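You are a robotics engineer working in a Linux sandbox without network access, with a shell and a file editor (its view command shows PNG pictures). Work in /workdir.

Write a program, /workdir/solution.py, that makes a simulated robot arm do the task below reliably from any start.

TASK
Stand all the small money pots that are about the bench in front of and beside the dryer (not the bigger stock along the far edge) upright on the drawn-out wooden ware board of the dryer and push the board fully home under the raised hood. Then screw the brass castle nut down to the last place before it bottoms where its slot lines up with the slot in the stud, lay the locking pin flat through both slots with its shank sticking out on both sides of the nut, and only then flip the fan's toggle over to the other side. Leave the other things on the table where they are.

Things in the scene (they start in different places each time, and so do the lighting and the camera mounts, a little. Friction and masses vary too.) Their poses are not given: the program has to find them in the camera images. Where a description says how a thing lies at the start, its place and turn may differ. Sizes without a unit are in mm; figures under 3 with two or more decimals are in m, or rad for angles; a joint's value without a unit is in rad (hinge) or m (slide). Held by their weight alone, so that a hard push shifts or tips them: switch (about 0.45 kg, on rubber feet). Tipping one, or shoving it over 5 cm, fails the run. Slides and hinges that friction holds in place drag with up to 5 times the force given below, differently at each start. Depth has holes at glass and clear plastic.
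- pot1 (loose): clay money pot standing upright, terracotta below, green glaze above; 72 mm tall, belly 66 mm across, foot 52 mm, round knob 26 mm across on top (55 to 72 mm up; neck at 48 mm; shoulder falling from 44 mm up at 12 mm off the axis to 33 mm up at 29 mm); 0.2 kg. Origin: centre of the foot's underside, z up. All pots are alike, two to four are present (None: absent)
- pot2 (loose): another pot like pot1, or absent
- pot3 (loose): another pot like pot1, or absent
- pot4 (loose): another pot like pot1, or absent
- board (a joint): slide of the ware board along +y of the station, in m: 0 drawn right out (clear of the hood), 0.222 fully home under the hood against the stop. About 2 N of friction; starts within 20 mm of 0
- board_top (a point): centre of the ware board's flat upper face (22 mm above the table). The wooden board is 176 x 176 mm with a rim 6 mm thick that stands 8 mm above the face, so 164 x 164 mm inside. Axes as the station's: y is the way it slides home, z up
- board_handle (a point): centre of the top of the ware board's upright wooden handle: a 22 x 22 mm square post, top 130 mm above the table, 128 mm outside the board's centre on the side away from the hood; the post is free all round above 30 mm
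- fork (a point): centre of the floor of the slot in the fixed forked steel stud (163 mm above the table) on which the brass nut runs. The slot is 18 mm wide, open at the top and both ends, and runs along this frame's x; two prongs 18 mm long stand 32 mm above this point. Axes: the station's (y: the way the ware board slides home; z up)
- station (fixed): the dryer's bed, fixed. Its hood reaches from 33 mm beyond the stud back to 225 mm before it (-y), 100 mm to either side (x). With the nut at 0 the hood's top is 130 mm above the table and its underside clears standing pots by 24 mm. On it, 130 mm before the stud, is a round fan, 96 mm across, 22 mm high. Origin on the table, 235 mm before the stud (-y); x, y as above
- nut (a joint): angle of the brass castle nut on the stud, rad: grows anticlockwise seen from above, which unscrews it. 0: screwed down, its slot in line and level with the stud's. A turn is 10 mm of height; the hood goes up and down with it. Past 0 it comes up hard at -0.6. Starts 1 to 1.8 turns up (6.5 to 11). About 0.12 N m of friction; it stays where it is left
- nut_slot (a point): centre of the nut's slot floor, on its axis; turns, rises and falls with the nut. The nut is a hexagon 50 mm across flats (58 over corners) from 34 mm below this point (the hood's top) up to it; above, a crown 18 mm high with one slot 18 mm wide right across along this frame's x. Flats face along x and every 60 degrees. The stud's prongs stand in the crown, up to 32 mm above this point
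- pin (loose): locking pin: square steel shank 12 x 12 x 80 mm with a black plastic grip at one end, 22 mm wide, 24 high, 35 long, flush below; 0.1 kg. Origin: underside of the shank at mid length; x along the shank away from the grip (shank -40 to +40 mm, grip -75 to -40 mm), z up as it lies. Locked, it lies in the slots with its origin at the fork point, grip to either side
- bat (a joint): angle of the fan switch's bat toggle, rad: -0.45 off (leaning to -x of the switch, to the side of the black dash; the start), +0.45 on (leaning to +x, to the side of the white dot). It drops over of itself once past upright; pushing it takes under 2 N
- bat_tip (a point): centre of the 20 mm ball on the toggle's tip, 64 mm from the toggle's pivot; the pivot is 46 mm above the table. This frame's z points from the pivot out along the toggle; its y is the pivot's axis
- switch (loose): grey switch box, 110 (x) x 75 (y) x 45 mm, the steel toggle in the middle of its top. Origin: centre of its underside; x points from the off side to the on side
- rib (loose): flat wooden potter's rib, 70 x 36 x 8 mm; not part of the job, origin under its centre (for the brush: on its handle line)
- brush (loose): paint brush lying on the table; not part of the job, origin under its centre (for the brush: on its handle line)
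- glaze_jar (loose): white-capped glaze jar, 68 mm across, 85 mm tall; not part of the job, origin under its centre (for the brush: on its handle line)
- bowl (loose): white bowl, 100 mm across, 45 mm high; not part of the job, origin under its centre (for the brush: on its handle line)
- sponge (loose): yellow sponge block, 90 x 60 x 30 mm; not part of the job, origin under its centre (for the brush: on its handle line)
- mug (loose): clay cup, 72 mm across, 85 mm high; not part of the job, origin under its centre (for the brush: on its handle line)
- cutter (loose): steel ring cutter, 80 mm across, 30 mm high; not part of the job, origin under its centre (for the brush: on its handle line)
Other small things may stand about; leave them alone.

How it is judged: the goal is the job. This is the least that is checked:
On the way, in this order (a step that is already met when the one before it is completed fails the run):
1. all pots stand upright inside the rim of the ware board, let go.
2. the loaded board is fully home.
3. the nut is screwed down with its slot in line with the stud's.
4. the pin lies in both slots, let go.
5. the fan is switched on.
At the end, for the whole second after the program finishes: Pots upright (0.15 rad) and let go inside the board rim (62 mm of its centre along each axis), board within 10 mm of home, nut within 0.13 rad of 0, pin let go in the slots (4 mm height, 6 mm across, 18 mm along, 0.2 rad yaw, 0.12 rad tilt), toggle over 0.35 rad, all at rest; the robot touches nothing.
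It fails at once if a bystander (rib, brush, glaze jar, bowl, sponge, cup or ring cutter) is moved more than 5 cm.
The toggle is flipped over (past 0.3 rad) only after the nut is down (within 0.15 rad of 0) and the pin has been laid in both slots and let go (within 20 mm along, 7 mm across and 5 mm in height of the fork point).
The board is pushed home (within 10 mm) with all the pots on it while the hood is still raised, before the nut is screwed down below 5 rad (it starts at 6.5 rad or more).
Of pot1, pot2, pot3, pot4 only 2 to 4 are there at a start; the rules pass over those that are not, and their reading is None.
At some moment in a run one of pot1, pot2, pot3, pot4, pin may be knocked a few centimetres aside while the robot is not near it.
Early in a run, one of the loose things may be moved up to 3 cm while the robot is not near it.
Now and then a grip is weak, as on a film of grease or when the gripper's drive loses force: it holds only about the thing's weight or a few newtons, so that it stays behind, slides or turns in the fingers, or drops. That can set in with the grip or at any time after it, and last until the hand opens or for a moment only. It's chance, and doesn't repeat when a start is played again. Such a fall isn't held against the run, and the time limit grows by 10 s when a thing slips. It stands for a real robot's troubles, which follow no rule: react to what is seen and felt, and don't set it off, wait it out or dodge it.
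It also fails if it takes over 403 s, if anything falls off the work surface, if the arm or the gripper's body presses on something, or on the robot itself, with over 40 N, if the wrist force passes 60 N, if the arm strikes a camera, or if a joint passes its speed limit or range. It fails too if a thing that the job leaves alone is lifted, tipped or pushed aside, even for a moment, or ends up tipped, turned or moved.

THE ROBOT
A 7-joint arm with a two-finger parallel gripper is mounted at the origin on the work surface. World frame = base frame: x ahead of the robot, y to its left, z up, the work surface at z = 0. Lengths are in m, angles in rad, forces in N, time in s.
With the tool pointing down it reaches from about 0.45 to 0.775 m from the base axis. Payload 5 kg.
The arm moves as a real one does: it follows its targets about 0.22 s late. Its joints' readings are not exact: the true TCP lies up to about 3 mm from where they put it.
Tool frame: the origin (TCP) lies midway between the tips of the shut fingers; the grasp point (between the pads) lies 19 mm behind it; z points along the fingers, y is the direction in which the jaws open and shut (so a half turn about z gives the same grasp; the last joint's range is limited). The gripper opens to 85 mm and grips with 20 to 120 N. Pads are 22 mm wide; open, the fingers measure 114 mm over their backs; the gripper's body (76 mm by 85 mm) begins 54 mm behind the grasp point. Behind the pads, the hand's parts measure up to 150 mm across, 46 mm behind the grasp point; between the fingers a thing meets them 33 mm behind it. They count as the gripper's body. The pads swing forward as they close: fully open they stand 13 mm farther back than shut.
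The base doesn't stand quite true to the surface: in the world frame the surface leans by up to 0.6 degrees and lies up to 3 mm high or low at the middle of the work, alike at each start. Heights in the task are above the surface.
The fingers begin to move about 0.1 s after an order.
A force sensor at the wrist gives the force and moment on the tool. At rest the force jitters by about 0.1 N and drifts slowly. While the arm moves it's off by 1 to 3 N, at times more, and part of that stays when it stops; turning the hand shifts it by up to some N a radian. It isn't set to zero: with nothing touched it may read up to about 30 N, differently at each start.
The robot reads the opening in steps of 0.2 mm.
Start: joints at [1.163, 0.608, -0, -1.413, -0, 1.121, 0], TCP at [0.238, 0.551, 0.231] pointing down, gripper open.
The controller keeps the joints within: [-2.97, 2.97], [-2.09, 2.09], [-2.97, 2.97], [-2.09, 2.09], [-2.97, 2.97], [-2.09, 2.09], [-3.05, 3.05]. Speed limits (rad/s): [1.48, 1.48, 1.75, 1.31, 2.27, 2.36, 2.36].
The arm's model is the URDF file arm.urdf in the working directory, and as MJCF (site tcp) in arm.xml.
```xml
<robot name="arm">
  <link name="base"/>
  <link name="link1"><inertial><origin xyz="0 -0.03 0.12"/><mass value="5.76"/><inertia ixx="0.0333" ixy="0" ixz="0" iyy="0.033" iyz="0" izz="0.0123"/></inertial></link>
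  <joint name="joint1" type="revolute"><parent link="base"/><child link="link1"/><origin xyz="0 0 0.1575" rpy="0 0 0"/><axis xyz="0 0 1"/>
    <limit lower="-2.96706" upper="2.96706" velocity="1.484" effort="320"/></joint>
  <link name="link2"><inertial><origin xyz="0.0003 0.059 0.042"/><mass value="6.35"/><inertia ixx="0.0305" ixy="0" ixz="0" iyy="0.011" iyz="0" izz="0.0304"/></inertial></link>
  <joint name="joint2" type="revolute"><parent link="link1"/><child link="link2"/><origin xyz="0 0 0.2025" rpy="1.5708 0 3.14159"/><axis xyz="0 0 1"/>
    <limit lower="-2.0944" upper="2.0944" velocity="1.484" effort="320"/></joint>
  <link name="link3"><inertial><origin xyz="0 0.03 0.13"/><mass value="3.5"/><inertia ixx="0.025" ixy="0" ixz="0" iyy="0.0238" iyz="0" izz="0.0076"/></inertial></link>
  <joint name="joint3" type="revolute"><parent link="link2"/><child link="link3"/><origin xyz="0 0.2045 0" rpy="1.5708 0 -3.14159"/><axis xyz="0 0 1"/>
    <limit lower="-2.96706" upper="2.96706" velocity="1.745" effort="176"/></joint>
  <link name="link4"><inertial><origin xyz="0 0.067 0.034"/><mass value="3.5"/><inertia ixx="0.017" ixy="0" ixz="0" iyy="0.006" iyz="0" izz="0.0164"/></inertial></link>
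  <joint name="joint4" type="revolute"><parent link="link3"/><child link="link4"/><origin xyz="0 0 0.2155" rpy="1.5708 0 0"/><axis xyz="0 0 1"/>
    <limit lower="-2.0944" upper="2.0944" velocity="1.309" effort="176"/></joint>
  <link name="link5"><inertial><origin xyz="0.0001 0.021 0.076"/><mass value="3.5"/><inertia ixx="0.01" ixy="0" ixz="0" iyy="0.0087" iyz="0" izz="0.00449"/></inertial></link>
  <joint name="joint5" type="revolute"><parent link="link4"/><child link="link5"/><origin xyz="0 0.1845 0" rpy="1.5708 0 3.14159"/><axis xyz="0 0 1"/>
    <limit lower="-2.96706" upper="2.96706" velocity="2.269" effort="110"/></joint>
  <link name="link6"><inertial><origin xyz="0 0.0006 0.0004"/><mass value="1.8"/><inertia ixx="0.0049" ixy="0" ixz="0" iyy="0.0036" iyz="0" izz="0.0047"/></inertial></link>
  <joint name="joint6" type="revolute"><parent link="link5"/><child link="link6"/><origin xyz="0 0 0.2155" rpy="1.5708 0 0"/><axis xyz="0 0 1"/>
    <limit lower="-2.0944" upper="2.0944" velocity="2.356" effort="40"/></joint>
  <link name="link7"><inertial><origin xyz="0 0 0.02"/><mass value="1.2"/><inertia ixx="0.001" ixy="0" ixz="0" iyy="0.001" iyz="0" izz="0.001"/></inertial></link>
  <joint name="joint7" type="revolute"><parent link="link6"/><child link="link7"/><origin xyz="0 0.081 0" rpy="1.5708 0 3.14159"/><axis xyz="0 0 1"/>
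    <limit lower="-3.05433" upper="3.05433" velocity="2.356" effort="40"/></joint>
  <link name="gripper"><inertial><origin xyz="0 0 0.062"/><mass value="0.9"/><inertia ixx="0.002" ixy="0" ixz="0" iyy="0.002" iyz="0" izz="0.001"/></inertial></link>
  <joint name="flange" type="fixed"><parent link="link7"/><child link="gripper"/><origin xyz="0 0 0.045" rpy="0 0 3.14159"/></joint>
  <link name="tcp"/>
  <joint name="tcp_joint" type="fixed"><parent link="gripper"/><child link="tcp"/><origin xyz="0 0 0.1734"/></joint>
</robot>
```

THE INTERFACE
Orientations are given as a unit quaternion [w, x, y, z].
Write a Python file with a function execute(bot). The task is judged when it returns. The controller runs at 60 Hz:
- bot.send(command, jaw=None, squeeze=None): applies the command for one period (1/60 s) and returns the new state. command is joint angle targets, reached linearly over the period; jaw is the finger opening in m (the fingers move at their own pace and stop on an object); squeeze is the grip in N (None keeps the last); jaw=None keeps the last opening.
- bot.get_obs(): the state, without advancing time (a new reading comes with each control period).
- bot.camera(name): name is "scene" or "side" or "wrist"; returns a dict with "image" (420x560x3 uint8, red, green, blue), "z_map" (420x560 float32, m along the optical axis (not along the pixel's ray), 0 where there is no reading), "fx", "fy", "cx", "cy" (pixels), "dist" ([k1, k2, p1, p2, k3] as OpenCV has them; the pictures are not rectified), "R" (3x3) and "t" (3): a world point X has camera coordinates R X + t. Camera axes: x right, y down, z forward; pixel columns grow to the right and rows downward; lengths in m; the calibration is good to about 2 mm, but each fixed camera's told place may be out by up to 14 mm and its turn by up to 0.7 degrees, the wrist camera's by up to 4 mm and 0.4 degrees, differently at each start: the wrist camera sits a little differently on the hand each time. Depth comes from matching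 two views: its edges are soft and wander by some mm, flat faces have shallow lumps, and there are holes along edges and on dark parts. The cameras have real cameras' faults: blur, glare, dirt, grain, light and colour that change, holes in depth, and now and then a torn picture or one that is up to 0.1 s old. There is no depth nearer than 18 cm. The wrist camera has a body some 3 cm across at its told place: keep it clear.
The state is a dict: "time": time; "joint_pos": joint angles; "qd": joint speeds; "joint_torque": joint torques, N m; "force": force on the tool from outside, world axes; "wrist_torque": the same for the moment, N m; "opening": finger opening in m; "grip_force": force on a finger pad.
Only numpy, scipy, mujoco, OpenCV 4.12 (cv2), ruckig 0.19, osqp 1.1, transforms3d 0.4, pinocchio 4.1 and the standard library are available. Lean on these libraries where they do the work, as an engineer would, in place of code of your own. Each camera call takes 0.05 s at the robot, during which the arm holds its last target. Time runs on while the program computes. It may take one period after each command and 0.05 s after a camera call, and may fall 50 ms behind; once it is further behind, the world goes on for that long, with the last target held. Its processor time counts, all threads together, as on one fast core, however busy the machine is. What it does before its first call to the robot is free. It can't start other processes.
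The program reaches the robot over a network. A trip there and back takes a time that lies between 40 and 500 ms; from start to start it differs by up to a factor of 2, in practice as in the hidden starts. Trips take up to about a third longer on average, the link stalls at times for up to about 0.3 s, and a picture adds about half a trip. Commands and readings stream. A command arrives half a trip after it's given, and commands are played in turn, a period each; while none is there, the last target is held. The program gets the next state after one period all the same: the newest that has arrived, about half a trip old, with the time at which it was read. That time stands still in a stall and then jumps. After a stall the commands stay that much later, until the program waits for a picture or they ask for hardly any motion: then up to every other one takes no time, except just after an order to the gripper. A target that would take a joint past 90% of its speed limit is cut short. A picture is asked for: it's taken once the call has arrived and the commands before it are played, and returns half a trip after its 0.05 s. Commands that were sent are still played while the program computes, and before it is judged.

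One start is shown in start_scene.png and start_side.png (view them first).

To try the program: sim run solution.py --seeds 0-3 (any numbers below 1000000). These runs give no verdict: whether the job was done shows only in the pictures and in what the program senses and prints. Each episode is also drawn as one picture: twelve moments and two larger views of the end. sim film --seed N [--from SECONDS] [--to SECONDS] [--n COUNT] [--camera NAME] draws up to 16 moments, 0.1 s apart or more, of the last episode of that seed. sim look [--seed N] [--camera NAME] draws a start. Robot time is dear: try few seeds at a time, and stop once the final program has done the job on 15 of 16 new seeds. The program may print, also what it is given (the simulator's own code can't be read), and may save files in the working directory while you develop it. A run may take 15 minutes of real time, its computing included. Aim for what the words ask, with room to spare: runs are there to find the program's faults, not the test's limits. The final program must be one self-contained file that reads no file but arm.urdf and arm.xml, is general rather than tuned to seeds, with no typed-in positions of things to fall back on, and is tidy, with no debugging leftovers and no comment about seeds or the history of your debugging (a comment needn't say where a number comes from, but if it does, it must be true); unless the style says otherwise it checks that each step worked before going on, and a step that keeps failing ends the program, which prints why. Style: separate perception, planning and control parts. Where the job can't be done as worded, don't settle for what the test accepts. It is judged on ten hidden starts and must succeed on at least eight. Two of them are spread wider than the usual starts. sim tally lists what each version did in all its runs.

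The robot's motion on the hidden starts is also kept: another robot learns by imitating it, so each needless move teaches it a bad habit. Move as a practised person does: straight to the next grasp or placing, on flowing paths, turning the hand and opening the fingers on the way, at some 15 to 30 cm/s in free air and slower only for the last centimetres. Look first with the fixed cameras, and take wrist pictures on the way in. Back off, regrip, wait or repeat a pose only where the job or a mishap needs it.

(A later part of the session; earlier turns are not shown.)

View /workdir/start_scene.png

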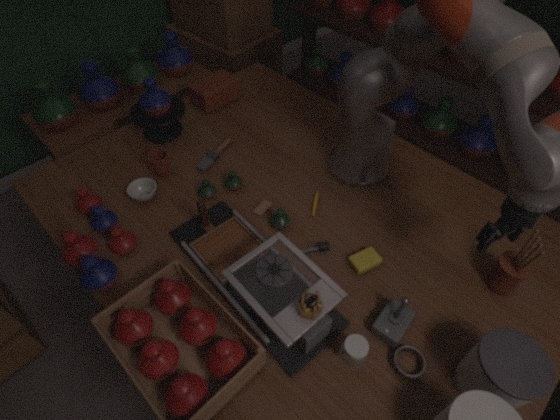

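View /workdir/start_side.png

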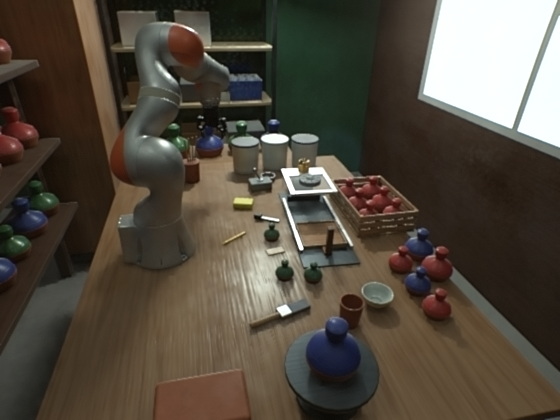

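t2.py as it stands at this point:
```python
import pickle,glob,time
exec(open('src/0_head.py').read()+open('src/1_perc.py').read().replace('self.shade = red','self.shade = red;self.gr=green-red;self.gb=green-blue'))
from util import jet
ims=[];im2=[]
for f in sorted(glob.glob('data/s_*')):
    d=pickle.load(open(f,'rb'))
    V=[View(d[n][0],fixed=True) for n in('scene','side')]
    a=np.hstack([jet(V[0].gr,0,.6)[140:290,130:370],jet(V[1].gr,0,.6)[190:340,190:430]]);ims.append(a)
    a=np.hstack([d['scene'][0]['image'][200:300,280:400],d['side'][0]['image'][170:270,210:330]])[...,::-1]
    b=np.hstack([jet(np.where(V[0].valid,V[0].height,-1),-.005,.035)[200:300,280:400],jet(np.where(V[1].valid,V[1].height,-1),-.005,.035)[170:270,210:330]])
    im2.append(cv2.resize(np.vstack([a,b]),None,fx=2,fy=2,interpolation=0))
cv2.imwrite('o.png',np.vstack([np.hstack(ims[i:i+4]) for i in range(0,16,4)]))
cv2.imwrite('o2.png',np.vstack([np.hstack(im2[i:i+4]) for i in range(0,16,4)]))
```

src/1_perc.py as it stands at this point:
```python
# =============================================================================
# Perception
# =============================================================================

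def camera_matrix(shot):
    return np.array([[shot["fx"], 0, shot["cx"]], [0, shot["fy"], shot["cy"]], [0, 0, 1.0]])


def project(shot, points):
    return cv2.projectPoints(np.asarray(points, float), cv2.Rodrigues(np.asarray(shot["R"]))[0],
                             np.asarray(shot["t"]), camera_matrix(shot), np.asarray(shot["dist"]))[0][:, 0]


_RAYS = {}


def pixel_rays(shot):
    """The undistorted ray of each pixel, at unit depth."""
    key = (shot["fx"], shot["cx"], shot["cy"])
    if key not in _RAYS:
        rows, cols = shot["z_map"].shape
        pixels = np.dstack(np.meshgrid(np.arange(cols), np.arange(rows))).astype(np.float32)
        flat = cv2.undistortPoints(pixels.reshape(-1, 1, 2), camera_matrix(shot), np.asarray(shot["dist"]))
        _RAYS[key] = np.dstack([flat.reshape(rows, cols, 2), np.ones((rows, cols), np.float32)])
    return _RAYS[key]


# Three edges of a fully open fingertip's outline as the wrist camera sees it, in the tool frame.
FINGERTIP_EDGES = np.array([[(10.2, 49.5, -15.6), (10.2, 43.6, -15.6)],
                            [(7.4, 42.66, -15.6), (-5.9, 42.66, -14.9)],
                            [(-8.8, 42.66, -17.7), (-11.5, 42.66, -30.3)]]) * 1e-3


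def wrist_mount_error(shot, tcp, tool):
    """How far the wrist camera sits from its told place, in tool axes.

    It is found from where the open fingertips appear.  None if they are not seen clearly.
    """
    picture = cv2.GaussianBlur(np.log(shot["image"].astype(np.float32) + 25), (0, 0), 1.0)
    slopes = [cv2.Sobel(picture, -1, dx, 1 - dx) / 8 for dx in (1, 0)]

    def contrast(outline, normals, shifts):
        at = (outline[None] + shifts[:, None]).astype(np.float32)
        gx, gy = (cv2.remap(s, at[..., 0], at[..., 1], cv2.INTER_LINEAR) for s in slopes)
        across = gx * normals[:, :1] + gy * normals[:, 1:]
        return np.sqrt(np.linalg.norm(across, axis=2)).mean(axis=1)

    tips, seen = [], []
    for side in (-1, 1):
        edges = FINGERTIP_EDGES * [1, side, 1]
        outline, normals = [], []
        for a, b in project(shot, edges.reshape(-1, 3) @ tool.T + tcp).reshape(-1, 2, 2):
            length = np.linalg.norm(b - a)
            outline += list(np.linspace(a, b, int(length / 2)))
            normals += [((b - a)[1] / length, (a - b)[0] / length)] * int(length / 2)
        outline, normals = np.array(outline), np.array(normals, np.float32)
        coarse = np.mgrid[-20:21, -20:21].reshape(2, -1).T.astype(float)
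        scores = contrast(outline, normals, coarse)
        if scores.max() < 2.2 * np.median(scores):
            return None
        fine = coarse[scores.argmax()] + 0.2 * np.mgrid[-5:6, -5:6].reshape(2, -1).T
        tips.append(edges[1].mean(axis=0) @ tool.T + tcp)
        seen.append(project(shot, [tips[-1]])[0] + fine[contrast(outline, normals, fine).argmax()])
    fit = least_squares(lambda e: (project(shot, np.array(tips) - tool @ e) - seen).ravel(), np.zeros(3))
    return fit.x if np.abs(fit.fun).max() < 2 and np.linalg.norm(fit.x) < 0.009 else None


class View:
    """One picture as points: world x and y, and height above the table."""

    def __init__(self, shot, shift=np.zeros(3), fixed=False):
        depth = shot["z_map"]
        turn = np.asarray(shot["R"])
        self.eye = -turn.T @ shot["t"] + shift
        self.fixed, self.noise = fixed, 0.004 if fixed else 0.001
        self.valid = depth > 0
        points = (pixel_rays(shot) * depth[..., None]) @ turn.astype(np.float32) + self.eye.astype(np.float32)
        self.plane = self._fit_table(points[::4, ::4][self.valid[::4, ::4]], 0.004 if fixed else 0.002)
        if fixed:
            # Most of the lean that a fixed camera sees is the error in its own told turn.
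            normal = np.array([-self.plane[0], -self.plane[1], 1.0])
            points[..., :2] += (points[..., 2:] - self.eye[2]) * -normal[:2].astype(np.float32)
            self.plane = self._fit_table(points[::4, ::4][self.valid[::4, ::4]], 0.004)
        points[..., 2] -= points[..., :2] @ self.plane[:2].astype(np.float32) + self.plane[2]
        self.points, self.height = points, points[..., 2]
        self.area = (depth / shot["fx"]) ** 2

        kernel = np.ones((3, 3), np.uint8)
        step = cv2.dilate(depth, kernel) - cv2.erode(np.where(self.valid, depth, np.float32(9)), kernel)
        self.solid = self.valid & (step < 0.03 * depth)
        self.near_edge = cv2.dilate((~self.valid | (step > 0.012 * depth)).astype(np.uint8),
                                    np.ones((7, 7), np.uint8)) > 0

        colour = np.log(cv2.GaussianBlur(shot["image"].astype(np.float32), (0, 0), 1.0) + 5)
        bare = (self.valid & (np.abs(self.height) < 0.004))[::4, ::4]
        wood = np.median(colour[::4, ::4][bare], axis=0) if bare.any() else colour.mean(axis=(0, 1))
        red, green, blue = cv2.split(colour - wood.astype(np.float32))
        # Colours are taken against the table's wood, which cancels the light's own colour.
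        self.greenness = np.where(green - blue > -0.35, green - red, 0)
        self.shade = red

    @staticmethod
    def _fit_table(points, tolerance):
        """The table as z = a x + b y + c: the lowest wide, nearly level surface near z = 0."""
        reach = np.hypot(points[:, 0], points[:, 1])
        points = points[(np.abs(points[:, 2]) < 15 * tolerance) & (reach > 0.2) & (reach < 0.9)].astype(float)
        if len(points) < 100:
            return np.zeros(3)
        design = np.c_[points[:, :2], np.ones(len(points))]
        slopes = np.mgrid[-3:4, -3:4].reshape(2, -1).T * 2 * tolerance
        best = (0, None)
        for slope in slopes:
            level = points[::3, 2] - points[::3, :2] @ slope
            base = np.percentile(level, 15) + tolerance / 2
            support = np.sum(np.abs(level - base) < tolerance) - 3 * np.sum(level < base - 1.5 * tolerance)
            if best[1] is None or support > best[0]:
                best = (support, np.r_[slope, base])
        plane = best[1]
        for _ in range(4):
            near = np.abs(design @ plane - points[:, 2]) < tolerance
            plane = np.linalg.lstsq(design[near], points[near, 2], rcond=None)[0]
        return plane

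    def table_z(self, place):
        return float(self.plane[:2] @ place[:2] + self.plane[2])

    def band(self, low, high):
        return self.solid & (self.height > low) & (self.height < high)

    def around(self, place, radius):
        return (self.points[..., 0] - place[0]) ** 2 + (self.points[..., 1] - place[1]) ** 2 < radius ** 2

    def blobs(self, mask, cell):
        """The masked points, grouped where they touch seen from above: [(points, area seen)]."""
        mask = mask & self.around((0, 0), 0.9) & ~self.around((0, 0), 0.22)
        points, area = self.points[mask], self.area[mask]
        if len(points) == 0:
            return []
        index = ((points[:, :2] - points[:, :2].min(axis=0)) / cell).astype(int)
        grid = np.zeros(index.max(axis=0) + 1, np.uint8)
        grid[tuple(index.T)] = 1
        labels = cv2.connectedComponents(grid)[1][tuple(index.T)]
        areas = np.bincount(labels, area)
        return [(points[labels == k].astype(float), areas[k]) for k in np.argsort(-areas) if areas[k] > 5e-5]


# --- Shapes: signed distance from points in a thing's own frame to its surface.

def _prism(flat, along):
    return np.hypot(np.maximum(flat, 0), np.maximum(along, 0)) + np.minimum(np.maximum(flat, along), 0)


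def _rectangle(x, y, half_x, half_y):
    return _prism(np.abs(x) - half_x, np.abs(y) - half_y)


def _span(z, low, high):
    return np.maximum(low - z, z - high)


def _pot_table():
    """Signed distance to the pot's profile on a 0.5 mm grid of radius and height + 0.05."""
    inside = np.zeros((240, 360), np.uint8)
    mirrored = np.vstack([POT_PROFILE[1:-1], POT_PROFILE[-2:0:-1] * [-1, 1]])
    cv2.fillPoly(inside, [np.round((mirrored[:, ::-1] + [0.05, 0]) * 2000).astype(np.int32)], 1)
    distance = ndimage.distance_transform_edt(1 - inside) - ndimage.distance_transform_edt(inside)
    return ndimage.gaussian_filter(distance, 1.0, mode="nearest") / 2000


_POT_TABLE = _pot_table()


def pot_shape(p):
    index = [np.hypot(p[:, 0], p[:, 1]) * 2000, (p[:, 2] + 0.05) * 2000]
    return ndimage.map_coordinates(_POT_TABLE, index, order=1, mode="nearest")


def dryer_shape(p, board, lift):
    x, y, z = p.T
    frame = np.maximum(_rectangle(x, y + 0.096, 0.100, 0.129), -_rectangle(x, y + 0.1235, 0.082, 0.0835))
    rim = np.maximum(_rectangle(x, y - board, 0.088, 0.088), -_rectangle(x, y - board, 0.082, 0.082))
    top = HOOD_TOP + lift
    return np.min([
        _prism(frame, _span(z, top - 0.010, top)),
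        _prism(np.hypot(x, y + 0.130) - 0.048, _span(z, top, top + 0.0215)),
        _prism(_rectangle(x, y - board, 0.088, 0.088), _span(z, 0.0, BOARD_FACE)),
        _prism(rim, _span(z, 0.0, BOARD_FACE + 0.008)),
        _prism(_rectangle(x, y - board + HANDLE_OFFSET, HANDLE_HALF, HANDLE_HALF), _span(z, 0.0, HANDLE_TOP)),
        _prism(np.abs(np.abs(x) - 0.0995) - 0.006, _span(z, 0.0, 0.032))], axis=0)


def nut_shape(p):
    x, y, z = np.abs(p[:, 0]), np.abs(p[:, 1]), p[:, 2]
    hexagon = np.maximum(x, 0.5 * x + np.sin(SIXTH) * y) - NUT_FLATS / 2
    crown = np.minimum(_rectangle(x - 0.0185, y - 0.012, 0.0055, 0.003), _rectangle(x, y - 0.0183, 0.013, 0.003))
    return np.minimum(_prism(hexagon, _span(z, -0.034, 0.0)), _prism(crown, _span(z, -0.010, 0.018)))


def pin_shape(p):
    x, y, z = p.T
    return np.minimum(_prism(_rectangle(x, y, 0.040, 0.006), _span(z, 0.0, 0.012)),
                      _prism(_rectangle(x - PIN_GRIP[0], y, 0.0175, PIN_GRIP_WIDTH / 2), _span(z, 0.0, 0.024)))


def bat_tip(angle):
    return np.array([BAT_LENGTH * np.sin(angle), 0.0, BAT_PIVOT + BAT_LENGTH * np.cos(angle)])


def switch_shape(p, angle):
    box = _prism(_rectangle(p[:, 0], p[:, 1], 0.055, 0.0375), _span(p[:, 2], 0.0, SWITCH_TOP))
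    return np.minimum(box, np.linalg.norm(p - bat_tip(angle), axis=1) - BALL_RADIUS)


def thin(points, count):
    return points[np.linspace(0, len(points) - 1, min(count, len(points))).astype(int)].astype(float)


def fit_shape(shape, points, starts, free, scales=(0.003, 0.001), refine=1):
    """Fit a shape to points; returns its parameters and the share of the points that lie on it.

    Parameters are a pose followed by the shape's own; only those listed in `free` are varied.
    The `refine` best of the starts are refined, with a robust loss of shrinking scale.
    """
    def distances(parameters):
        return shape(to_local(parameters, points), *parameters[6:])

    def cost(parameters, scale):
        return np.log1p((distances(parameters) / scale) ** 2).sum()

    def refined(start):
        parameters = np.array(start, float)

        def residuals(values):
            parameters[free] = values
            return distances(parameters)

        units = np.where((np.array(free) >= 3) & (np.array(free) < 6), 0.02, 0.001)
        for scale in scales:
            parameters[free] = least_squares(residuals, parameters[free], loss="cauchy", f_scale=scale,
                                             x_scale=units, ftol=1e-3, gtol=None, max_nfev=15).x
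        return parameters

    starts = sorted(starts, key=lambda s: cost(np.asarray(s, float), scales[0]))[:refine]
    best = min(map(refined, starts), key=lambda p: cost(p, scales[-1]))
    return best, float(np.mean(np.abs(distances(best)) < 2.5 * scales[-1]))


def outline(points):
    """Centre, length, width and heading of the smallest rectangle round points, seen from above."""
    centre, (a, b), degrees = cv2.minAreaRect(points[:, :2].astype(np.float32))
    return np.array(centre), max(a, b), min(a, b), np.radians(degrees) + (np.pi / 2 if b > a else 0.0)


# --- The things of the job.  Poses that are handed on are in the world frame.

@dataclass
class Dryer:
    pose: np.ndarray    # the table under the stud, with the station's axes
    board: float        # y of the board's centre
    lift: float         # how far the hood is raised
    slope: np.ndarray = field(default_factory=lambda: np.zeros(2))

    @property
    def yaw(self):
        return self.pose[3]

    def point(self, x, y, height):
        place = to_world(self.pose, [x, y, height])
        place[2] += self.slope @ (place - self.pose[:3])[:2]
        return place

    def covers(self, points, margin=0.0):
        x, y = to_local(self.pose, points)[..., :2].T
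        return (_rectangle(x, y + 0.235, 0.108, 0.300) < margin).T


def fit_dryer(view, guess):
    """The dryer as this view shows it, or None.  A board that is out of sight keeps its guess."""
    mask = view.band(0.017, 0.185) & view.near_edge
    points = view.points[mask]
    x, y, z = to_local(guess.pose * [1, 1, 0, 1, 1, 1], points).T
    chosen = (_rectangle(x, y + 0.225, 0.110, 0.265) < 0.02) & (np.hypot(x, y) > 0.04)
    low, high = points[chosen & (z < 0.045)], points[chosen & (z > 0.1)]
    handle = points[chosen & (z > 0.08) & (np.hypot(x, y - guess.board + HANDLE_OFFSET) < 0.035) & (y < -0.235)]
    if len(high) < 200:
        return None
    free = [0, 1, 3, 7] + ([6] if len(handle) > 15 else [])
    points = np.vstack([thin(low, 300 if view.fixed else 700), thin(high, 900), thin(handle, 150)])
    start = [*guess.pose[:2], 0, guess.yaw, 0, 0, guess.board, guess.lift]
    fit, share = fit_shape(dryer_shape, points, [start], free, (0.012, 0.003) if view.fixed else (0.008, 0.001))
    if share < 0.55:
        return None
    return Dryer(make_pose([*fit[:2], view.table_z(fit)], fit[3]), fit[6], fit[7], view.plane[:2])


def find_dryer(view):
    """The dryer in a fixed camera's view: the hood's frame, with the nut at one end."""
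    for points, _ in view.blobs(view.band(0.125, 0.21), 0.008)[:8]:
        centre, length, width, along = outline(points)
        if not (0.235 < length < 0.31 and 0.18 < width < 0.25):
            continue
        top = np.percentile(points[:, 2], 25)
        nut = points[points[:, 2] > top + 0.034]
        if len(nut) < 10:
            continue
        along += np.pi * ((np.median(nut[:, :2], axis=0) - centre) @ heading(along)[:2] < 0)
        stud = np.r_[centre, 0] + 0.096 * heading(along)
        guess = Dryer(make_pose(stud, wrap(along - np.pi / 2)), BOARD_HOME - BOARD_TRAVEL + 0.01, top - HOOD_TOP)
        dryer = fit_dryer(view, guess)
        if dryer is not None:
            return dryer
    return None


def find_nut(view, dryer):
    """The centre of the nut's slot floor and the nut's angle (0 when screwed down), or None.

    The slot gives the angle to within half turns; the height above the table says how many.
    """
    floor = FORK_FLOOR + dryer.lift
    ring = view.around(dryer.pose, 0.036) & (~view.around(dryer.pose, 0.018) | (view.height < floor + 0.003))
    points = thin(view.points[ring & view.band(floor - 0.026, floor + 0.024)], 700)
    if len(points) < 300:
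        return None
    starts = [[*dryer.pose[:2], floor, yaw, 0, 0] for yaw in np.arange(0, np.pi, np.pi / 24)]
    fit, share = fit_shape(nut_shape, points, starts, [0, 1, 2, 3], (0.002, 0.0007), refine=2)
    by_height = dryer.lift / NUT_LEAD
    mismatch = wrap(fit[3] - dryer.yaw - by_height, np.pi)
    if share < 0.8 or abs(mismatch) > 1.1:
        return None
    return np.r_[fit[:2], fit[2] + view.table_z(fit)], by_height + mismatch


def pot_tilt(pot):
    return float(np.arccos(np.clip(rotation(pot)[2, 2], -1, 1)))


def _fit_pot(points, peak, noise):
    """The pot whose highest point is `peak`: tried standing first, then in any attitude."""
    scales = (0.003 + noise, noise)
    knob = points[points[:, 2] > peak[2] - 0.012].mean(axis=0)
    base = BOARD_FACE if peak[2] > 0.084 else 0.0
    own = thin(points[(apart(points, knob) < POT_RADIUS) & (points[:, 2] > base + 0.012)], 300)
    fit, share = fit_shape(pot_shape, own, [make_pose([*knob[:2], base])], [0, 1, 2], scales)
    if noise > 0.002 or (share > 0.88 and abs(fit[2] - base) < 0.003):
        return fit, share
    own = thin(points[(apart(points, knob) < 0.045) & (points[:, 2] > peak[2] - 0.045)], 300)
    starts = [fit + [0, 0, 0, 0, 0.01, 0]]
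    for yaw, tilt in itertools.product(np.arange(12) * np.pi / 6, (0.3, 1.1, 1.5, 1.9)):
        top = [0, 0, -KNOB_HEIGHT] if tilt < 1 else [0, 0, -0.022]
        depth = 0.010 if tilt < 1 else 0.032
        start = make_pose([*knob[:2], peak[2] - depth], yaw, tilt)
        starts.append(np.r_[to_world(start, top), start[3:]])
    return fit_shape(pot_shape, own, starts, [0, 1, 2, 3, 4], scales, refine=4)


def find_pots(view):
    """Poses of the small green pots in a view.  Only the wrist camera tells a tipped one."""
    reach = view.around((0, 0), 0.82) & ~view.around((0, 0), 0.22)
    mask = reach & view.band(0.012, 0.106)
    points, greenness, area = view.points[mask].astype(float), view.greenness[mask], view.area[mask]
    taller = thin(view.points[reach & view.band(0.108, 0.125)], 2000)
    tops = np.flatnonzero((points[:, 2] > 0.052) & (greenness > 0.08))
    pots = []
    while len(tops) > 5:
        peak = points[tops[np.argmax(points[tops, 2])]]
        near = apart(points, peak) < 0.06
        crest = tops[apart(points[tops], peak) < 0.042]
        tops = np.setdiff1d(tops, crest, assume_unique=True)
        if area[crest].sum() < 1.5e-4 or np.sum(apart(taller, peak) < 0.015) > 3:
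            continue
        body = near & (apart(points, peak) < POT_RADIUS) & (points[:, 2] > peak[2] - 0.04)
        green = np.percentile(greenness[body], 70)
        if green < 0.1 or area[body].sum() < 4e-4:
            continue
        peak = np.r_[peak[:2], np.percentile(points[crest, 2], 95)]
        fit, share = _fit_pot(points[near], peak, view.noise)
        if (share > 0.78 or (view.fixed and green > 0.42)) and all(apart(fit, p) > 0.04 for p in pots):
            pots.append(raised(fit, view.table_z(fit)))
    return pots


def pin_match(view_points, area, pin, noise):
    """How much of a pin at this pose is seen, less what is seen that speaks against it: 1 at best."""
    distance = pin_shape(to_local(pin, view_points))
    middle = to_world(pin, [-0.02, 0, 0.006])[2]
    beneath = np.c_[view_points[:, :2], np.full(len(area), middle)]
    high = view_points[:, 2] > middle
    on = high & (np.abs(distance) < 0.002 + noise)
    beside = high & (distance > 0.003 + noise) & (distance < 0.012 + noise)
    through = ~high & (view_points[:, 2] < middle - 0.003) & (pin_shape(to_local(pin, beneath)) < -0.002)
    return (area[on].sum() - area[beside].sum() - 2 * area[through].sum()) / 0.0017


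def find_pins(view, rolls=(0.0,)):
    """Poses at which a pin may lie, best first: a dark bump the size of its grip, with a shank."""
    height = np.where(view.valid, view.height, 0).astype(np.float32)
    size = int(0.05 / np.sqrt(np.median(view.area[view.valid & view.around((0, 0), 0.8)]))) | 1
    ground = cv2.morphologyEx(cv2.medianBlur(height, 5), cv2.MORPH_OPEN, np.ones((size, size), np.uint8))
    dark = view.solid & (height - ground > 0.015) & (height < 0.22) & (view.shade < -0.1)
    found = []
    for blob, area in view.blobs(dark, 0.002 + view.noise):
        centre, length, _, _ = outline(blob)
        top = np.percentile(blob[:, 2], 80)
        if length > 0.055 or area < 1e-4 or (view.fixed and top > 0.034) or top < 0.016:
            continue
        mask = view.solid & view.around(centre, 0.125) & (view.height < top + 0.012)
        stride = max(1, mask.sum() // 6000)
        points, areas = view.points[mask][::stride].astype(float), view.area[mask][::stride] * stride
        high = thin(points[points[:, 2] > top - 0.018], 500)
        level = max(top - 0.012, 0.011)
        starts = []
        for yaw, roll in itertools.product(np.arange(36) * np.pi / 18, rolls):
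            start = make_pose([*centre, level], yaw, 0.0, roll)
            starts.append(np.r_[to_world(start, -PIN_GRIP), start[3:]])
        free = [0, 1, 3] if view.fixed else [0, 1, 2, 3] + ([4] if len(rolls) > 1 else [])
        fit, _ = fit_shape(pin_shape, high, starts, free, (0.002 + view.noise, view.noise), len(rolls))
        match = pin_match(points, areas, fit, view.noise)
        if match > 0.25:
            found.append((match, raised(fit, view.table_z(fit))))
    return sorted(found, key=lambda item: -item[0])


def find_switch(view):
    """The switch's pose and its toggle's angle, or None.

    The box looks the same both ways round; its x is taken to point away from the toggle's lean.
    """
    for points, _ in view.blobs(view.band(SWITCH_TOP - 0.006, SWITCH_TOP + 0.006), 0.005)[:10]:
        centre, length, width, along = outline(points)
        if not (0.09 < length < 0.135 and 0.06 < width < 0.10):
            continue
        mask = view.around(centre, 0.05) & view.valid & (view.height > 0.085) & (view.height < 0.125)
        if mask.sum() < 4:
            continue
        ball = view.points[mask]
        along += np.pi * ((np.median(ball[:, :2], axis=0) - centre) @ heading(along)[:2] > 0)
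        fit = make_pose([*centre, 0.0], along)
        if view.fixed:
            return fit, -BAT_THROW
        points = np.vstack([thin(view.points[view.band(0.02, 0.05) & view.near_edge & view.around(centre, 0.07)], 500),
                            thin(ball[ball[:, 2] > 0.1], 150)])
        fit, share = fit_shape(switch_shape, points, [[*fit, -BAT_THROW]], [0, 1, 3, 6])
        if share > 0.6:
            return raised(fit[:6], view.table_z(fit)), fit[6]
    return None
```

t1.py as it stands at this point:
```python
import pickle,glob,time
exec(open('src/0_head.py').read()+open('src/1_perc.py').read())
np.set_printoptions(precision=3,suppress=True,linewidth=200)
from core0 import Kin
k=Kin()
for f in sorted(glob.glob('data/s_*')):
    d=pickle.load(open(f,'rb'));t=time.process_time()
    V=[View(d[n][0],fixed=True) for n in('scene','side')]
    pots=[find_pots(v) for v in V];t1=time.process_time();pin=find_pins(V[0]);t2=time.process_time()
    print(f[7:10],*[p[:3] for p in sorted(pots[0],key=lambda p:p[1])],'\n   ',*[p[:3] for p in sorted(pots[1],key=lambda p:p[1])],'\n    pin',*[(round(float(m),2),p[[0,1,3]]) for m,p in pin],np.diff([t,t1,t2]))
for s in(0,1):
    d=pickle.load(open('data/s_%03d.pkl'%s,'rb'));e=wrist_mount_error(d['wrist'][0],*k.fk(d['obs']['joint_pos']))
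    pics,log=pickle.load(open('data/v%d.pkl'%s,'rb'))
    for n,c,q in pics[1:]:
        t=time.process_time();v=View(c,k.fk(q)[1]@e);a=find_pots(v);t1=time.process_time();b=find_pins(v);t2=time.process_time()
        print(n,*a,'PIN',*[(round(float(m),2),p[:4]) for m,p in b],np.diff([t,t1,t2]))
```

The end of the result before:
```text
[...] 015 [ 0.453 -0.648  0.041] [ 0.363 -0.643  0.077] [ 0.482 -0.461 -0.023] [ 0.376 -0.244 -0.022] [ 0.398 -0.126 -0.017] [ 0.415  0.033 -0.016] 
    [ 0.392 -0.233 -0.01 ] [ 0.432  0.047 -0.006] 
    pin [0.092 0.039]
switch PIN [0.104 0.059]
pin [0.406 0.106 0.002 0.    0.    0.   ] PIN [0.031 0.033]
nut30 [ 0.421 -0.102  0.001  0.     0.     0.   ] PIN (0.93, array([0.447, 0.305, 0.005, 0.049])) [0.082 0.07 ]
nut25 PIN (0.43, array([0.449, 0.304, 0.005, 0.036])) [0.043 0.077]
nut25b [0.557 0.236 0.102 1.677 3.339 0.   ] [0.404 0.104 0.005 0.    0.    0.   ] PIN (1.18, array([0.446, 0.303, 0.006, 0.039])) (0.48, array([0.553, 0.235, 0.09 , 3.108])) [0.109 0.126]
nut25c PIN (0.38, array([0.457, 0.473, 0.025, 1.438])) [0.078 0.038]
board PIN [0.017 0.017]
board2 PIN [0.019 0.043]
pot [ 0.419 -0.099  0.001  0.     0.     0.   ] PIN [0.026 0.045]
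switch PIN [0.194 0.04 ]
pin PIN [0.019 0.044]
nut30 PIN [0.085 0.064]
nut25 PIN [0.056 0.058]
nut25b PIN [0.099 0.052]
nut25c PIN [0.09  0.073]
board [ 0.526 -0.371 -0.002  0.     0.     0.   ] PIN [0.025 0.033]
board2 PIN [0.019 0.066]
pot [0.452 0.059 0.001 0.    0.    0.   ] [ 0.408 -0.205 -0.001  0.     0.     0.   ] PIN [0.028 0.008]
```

```bash
cd /workdir; cat > t2.py <<'E'
import pickle,glob,time
src=open('src/0_head.py').read()+open('src/1_perc.py').read()
src=src.replace("        if length > 0.055 or","        print('  blob',centre,round(length,3),round(area*1e4,1),round(top,3))\n        if length > 0.055 or").replace("        if match > 0.25","        print('      ',fit,match,_)\n        if match > 0.25").replace("        if (share > 0.78","        print('  pot',peak,green,fit,share)\n        if (share > 0.78")
exec(src)
np.set_printoptions(precision=3,suppress=True,linewidth=200)
for s in(0,1):
    pics,log=pickle.load(open('data/v%d.pkl'%s,'rb'))
    v=View(pics[2][1]);print(s);find_pins(v);find_pots(v)
find_pins(View(pics[0][1],fixed=True))
E
python3 t2.py
```

```text
0
  blob [0.406 0.112] 0.065 29.2 0.064
  blob [0.409 0.424] 0.107 26.8 0.073
  blob [0.39  0.302] 0.034 7.0 0.024
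       [0.344 0.292 0.016 3.423 0.    0.   ] -0.766104775928344 0.092
  blob [0.316 0.279] 0.052 2.7 0.023
       [0.353 0.294 0.011 0.251 0.    0.   ] -0.5321905194598324 0.188
  pot [0.41  0.108 0.073] 0.5069394 [ 0.404  0.106 -0.     0.     0.     0.   ] 1.0
1
  blob [0.338 0.272] 0.037 6.5 0.024
       [0.333 0.343 0.018 1.699 0.    0.   ] -0.366541713574139 0.19
  blob [0.442 0.378] 0.035 4.9 0.11
       [0.467 0.441 0.089 7.312 0.    0.   ] -0.5863920288153596 0.9398496240601504
  blob [0.439 0.077] 0.057 3.5 0.035
  blob [0.452 0.07 ] 0.021 1.5 0.063
       [0.393 0.039 0.046 3.509 0.    0.   ] -0.6736688708114718 0.987012987012987
  blob [0.498 0.456] 0.013 0.5 0.022
  blob [ 0.447 -0.668] 0.203 117.6 0.183
  blob [0.728 0.101] 0.23 32.8 0.029
  blob [-0.695 -0.012] 0.053 29.1 -0.044
  blob [ 0.376 -0.323] 0.073 26.0 0.047
  blob [-0.57 -0.54] 0.106 24.0 0.165
  blob [ 0.422 -0.211] 0.064 23.4 0.048
  blob [-0.653 -0.589] 0.102 23.2 0.201
  blob [ 0.541 -0.372] 0.059 22.7 0.044
  blob [-0.571 -0.018] 0.107 22.3 0.164
  blob [-0.648 -0.059] 0.072 19.8 -0.133
  blob [-0.574 -0.668] 0.065 18.8 0.166
  blob [-0.569 -0.4  ] 0.082 16.2 0.166
  blob [ 0.658 -0.228] 0.039 15.9 0.109
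  blob [-0.627 -0.41 ] 0.068 13.0 0.205
  blob [ 0.412 -0.426] 0.08 12.9 0.024
  blob [0.543 0.466] 0.079 11.7 0.023
  blob [0.465 0.058] 0.052 10.3 0.065
  blob [0.612 0.253] 0.044 9.3 0.19
  blob [-0.664  0.131] 0.058 8.5 -0.161
  blob [ 0.605 -0.516] 0.039 8.0 0.072
  blob [-0.662 -0.17 ] 0.042 7.5 -0.184
  blob [ 0.057 -0.668] 0.08 7.3 0.076
  blob [0.352 0.253] 0.035 4.9 0.024
       [ 0.325  0.298 -0.     2.46   0.     0.   ] -0.8360606 0.126
  blob [ 0.586 -0.468] 0.028 4.0 0.074
  blob [0.477 0.658] 0.07 3.8 0.167
  blob [0.455 0.366] 0.04 3.3 0.084
  blob [0.526 0.387] 0.037 2.8 0.037
  blob [ 0.816 -0.273] 0.028 2.0 0.035
  blob [0.647 0.294] 0.014 1.8 0.058
  blob [0.16  0.635] 0.017 1.3 0.045
  blob [0.438 0.402] 0.031 1.3 0.037
  blob [-0.735  0.05 ] 0.019 1.2 -0.142
  blob [0.581 0.285] 0.015 1.1 0.095
  blob [ 0.216 -0.654] 0.009 0.9 0.023
  blob [0.713 0.028] 0.042 0.9 0.039
  blob [ 0.566 -0.211] 0.021 0.9 0.026
  blob [0.694 0.164] 0.049 0.8 0.022
  blob [0.383 0.65 ] 0.024 0.8 0.171
  blob [0.696 0.215] 0.012 0.7 0.032
  blob [0.657 0.159] 0.018 0.7 0.155
  blob [-0.597 -0.536] 0.01 0.7 0.167
  blob [0.39  0.353] 0.024 0.6 0.022
  blob [ 0.238 -0.749] 0.006 0.6 0.067
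  blob [-0.735 -0.126] 0.008 0.5 -0.21
  blob [ 0.619 -0.492] 0.009 0.5 0.074
```

```bash
cd /workdir; python3 - <<'E'
s=open('src/1_perc.py').read()
a=s.index("def _fit_pot");b=s.index("def find_switch")
s=s[:a]+'''def _fit_pot(points, peak, view):
    """The pot whose highest point is `peak`: tried standing first, then in any attitude."""
    scales = (0.003 + view.noise, view.noise)
    knob = points[points[:, 2] > peak[2] - 0.012].mean(axis=0)
    base = BOARD_FACE if peak[2] > 0.084 else 0.0
    own = thin(points[(apart(points, knob) < POT_RADIUS) & (points[:, 2] > base + 0.012)], 300)
    fit, share = fit_shape(pot_shape, own, [make_pose([*knob[:2], base])], [0, 1, 2], scales)
    if view.fixed or (share > 0.88 and abs(fit[2] - base) < 0.003):
        return fit, share
    own = thin(points[(apart(points, knob) < 0.045) & (points[:, 2] > peak[2] - 0.045)], 300)
    starts = [fit + [0, 0, 0, 0, 0.01, 0]]
    for yaw, tilt in itertools.product(np.arange(12) * np.pi / 6, (0.3, 1.1, 1.5, 1.9)):
        # The highest point is on the knob of a leaning pot and on the belly of a lying one.
        along, radius = (KNOB_HEIGHT, 0.010) if tilt < 1 else (0.022, POT_RADIUS)
        start = make_pose([*knob[:2], peak[2] - radius], yaw, tilt)
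        starts.append(np.r_[to_world(start, [0, 0, -along]), start[3:]])
    return fit_shape(pot_shape, own, starts, [0, 1, 2, 3, 4], scales, refine=4)


def find_pots(view):
    """Poses of the small green pots in a view.  Only the wrist camera tells a tipped one."""
    reach = view.around((0, 0), 0.82) & ~view.around((0, 0), 0.22)
    mask = reach & view.band(0.012, 0.106)
    points, greenness, area = view.points[mask].astype(float), view.greenness[mask], view.area[mask]
    taller = thin(view.points[reach & view.band(0.106, 0.125)], 2000)
    tops = np.flatnonzero((points[:, 2] > 0.045) & (greenness > 0.08))
    pots = []
    while len(tops) > 5:
        peak = points[tops[np.argmax(points[tops, 2])]]
        on_crest = apart(points[tops], peak) < 0.042
        crest, tops = tops[on_crest], tops[~on_crest]
        if area[crest].sum() < 1e-4 or np.sum(apart(taller, peak) < 0.015) > 3:
            continue
        distance = apart(points, peak)
        body = (distance < POT_RADIUS) & (points[:, 2] > peak[2] - 0.04)
        green = np.percentile(greenness[body], 70)
        peak = np.r_[peak[:2], np.percentile(points[crest, 2], 95)]
        if green < 0.1 or area[body].sum() < 3e-4 or (view.fixed and peak[2] > 0.084):
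            continue
        fit, share = _fit_pot(points[distance < 0.06], peak, view)
        belly = to_world(fit, [0, 0, 0.022])
        # Shape decides in a close view; in a far one clear green makes up for a poor fit.
        likely = share > 0.78 and (green > 0.22 or not view.fixed or share > 0.9) or (view.fixed and green > 0.42)
        if likely and belly[2] < (0.036 if view.fixed else 0.068) and all(apart(fit, p) > 0.04 for p in pots):
            pots.append(raised(fit, view.table_z(fit)))
    return pots


def pin_match(points, area, pin, slack):
    """How much of a pin at this pose is seen, less what is seen that speaks against it: about 1 at best."""
    middle = to_world(pin, [0, 0, 0.006])[2]
    high = points[:, 2] > middle
    low = points[:, 2] < middle - 0.003
    distance = pin_shape(to_local(pin, np.where(high[:, None], points, points * [1, 1, 0] + [0, 0, middle])))
    on = high & (np.abs(distance) < slack)
    beside = high & (distance > slack + 0.001) & (distance < slack + 0.010)
    through = low & (distance < -0.002)
    return (area[on].sum() - area[beside].sum() - 2 * area[through].sum()) / 0.0017


def find_pins(view, rolls=(0.0,)):
    """Poses at which the pin may lie, as (match, pose), best first: a dark bump with a shank."""
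    height = np.where(view.valid, view.height, 0).astype(np.float32)
    reach = view.around((0, 0), 0.82) & (view.height > 0.015) & (view.height < (0.04 if view.fixed else 0.22))
    size = int(0.05 / np.sqrt(np.median(view.area[view.valid & view.around((0, 0), 0.82)]))) | 1
    ground = cv2.morphologyEx(cv2.medianBlur(height, 5), cv2.MORPH_OPEN, np.ones((size, size), np.uint8))
    dark = reach & view.solid & (height - ground > 0.015) & (view.shade < -0.1)
    found = []
    for blob, area in view.blobs(dark, 0.002 + view.noise)[:25]:
        centre, length, _, _ = outline(blob)
        top = np.percentile(blob[:, 2], 80)
        if length > 0.055 or area < 1e-4 or (view.fixed and top > 0.032):
            continue
        mask = view.solid & view.around(centre, 0.115) & (view.height < top + 0.03)
        stride = max(1, mask.sum() // 4000)
        points, areas = view.points[mask][::stride].astype(float), view.area[mask][::stride] * stride
        starts = []
        for yaw, roll in itertools.product(np.arange(40) * np.pi / 20, rolls):
            start = make_pose([*centre, 0.012 if view.fixed else top - 0.012], yaw, 0.0, roll)
            starts.append(np.r_[to_world(start, -PIN_GRIP), start[3:]])
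        high = points[:, 2] > top - 0.018
        sample = thin(points[high], 600)
        fit = max(starts, key=lambda s: np.sum(np.abs(pin_shape(to_local(s, sample))) < 0.003 + view.noise))
        free = [0, 1, 3] if view.fixed else [0, 1, 2, 3] + [4] * (len(rolls) > 1)
        own = points[high & (pin_shape(to_local(fit, points)) < 0.008 + view.noise)]
        if len(own) < 20:
            continue
        fit, _ = fit_shape(pin_shape, thin(own, 500), [fit], free, (0.002 + view.noise, view.noise))
        match = pin_match(points, areas, fit, 0.002 + view.noise)
        if match > 0.3:
            found.append((match, raised(fit, view.table_z(fit))))
    return sorted(found, key=lambda item: -item[0])


'''+s[b:]
open('src/1_perc.py','w').write(s)
E
OMP_NUM_THREADS=1 python3 t1.py
```

```text
000 [ 0.426 -0.107  0.005] [0.412 0.094 0.01 ] [0.421 0.432 0.029] 
    [ 0.422 -0.108 -0.007] [ 0.413  0.099 -0.008] [0.411 0.42  0.007] 
    pin (1.0, array([0.453, 0.291, 0.068])) [0.119 0.045]
001 [ 0.539 -0.382 -0.015] [ 0.374 -0.334 -0.008] [ 0.421 -0.214 -0.009] [ 0.468  0.046 -0.005] [0.486 0.365 0.009] 
    [ 0.531 -0.381 -0.009] [ 0.369 -0.336 -0.012] [ 0.418 -0.216 -0.007] [ 0.467  0.041 -0.008] [0.571 0.176 0.008] [0.474 0.344 0.005] 
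    pin (0.79, array([0.405, 0.236, 5.946])) [0.098 0.024]
002 [ 0.538 -0.435 -0.025] [ 0.375 -0.377 -0.018] [ 0.392 -0.232 -0.019] [ 0.398  0.129 -0.01 ] [0.519 0.361 0.002] 
    [ 0.557 -0.425 -0.002] [ 0.393 -0.366 -0.005] [ 0.409 -0.223 -0.002] [0.414 0.144 0.006] [0.519 0.371 0.019] 
    pin (0.79, array([0.407, 0.232, 0.148])) [0.089 0.043]
003 [ 0.491 -0.451 -0.011] [ 0.4   -0.326 -0.005] [ 0.386 -0.218 -0.008] [ 0.454  0.028 -0.005] [0.444 0.491 0.005] 
    [ 0.494 -0.442 -0.009] [ 0.406 -0.313 -0.008] [ 0.39  -0.207 -0.01 ] [ 0.464  0.042 -0.009] [ 0.436  0.491 -0.004] 
    pin (1.04, array([0.399, 0.19 , 5.683])) (0.38, array([ 0.538, -0.205,  4.799])) [0.089 0.061]
004 [ 0.544 -0.375  0.007] [ 0.453 -0.228  0.005] [ 0.461 -0.088  0.006] [0.556 0.426 0.022] 
    [ 0.543 -0.372 -0.009] [ 0.45  -0.228 -0.003] [ 0.465 -0.085  0.004] [0.525 0.428 0.013] 
    pin (0.97, array([0.346, 0.269, 0.2  ])) [0.083 0.063]
005 [ 0.483 -0.484  0.001] [ 0.328 -0.383  0.007] [0.443 0.006 0.004] [0.408 0.339 0.017] 
    [ 0.462 -0.478  0.008] [ 0.307 -0.377  0.004] [0.429 0.006 0.014] [0.349 0.345 0.028] 
    pin (1.11, array([0.423, 0.143, 5.664])) [0.086 0.042]
006 [ 0.512 -0.503 -0.002] [ 0.428 -0.386 -0.006] [ 0.438 -0.049  0.005] [0.532 0.487 0.018] 
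    [ 0.5   -0.486  0.001] [ 0.414 -0.373 -0.   ] [ 0.427 -0.026  0.001] [0.516 0.492 0.023] 
    pin (0.76, array([0.354, 0.306, 0.319])) [0.079 0.042]
007 [ 0.458 -0.437 -0.002] [ 0.428 -0.234 -0.002] [ 0.406 -0.142  0.001] [0.407 0.079 0.003] [0.497 0.513 0.017] 
    [ 0.465 -0.427 -0.006] [ 0.432 -0.23   0.   ] [ 0.41  -0.135 -0.004] [0.412 0.086 0.001] [0.481 0.505 0.013] 
    pin (1.02, array([0.407, 0.178, 5.957])) [0.083 0.069]
008 [ 0.568 -0.404 -0.005] [ 0.3   -0.317 -0.005] [ 0.443 -0.239 -0.002] [ 0.439 -0.072 -0.005] [0.506 0.337 0.006] 
    [ 0.57  -0.413 -0.011] [ 0.297 -0.327 -0.009] [ 0.448 -0.244 -0.006] [ 0.441 -0.08  -0.002] [0.511 0.314 0.004] 
    pin (1.0, array([0.432, 0.2  , 6.031])) [0.094 0.016]
009 [ 0.552 -0.426 -0.011] [ 0.419 -0.11  -0.004] [ 0.402  0.091 -0.003] [0.509 0.457 0.014] 
    [ 0.556 -0.414 -0.019] [ 0.414 -0.094 -0.017] [ 0.4    0.114 -0.002] [0.494 0.468 0.003] 
    pin (0.73, array([0.426, 0.179, 0.317])) [0.085 0.062]
010 [ 0.492 -0.464 -0.01 ] [ 0.354 -0.263 -0.014] [ 0.412 -0.126 -0.003] [ 0.461  0.054 -0.004] [0.479 0.474 0.013] 
    [ 0.5   -0.449  0.003] [ 0.363 -0.255  0.004] [ 0.419 -0.115  0.004] [0.458 0.068 0.006] [0.466 0.457 0.026] 
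    pin (1.16, array([0.421, 0.145, 5.904])) (0.41, array([ 0.705, -0.287,  4.528])) [0.099 0.044]
011 [ 0.535 -0.388 -0.004] [ 0.394 -0.304 -0.   ] [0.423 0.076 0.   ] [0.463 0.344 0.01 ] 
    [ 0.535 -0.375  0.006] [ 0.392 -0.29   0.009] [0.42  0.084 0.013] [0.443 0.365 0.026] 
    pin (0.98, array([0.437, 0.149, 0.04 ])) [0.092 0.035]
012 [ 0.504 -0.431 -0.008] [ 0.44  -0.276 -0.01 ] [ 0.454 -0.138 -0.009] [ 0.423  0.02  -0.011] [0.516 0.445 0.004] 
    [ 0.507 -0.418 -0.006] [ 0.433 -0.266 -0.007] [ 0.448 -0.128 -0.008] [ 0.416  0.037 -0.007] [0.498 0.445 0.013] 
    pin (0.78, array([0.431, 0.177, 0.454])) [0.089 0.035]
013 [ 0.49  -0.376 -0.005] [ 0.39  -0.26  -0.006] [ 0.426 -0.167 -0.004] [ 0.434  0.027 -0.006] [0.433 0.485 0.008] 
    [ 0.51  -0.376 -0.002] [ 0.409 -0.262  0.005] [ 0.441 -0.173  0.003] [ 0.443  0.022 -0.001] [0.428 0.483 0.014] 
    pin (0.92, array([0.447, 0.106, 5.983])) [0.088 0.036]
014 [ 0.534 -0.414 -0.019] [ 0.449 -0.11  -0.01 ] [0.513 0.432 0.011] 
    [ 0.522 -0.415 -0.007] [ 0.44  -0.112 -0.004] [0.475 0.416 0.011] [0.47  0.463 0.011] 
    pin [0.086 0.028]
015 [ 0.483 -0.461 -0.023] [ 0.376 -0.244 -0.022] [ 0.398 -0.126 -0.017] [ 0.415  0.033 -0.016] [ 0.479  0.355 -0.002] 
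    [ 0.503 -0.448 -0.011] [ 0.392 -0.233 -0.01 ] [ 0.432  0.047 -0.006] [0.478 0.359 0.001] 
    pin (0.3, array([ 0.537, -0.241,  5.091])) [0.082 0.045]
switch PIN (0.75, array([0.45 , 0.304, 0.005, 0.049])) [0.166 0.058]
pin [0.406 0.106 0.002 0.    0.    0.   ] PIN (1.0, array([0.448, 0.306, 0.005, 0.065])) [0.06  0.033]
nut30 [ 0.421 -0.102  0.001  0.     0.     0.   ] PIN (0.93, array([0.447, 0.305, 0.005, 0.037])) [0.113 0.071]
nut25 [ 0.422 -0.101  0.001  0.     0.     0.   ] PIN (0.43, array([0.449, 0.304, 0.005, 0.032])) [0.082 0.09 ]
nut25b [0.404 0.104 0.005 0.    0.    0.   ] PIN (1.19, array([0.446, 0.303, 0.006, 0.042])) [0.102 0.1  ]
nut25c PIN (0.38, array([0.456, 0.473, 0.025, 1.457])) [0.108 0.038]
board PIN [0.017 0.017]
board2 PIN [0.019 0.047]
pot [ 0.419 -0.099  0.001  0.     0.     0.   ] [0.402 0.108 0.004 0.    0.    0.   ] PIN [0.027 0.044]
switch PIN [0.256 0.033]
pin [0.456 0.057 0.001 0.    0.    0.   ] PIN (0.9, array([0.392, 0.246, 0.003, 5.923])) [0.091 0.045]
nut30 PIN [0.148 0.051]
nut25 PIN [0.138 0.054]
nut25b PIN (1.08, array([0.391, 0.244, 0.005, 5.92 ])) [0.137 0.052]
nut25c PIN [0.202 0.06 ]
board [ 0.526 -0.371 -0.002  0.     0.     0.   ] PIN [0.022 0.03 ]
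board2 PIN [0.016 0.066]
pot [0.452 0.059 0.001 0.    0.    0.   ] [ 0.408 -0.205 -0.001  0.     0.     0.   ] PIN [0.026 0.009]
```

```bash
cd /workdir; cat > t2.py <<'E'
import pickle,glob,time
src=open('src/0_head.py').read()+open('src/1_perc.py').read()
src=src.replace("        if length > 0.055 or","        if apart(centre,[.38,.17])<.1:print('  blob',centre,round(length,3),round(area*1e4,1),round(top,3))\n        if length > 0.055 or").replace("        if match > 0.3","        print('      ',fit,match,_)\n        if match > 0.3")
exec(src)
np.set_printoptions(precision=3,suppress=True,linewidth=200)
for s in(14,15):
    d=pickle.load(open('data/s_%03d.pkl'%s,'rb'));v=View(d['scene'][0],fixed=True);print(s);find_pins(v)
    m=v.valid&v.around([.37,.163 if s==14 else .131],.02);print(m.sum(),(m&v.solid).sum(),np.percentile(v.height[m],[10,50,90]),np.percentile(v.shade[m],[10,50,90]))
E
python3 t2.py
```

```text
14
  blob [0.399 0.168] 0.067 6.7 0.023
       [ 0.662 -0.253  0.     3.658  0.     0.   ] 0.16857503 0.9056603773584906
       [ 0.57  -0.173  0.     5.296  0.     0.   ] -0.7601755 0.8407079646017699
69 69 [0.003 0.01  0.023] [-0.732 -0.407 -0.193]
15
  blob [0.363 0.128] 0.024 3.1 0.022
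       [0.412 0.144 0.    0.346 0.    0.   ] 0.20527914 0.9683544303797469
       [ 0.553 -0.263  0.     3.614  0.     0.   ] 0.14610465 0.9230769230769231
       [ 0.537 -0.241  0.     5.091  0.     0.   ] 0.30419737 0.9154228855721394
       [0.721 0.078 0.    1.574 0.    0.   ] 0.13247433 0.9216417910447762
125 125 [-0.004  0.007  0.02 ] [-0.591 -0.253 -0.032]
```

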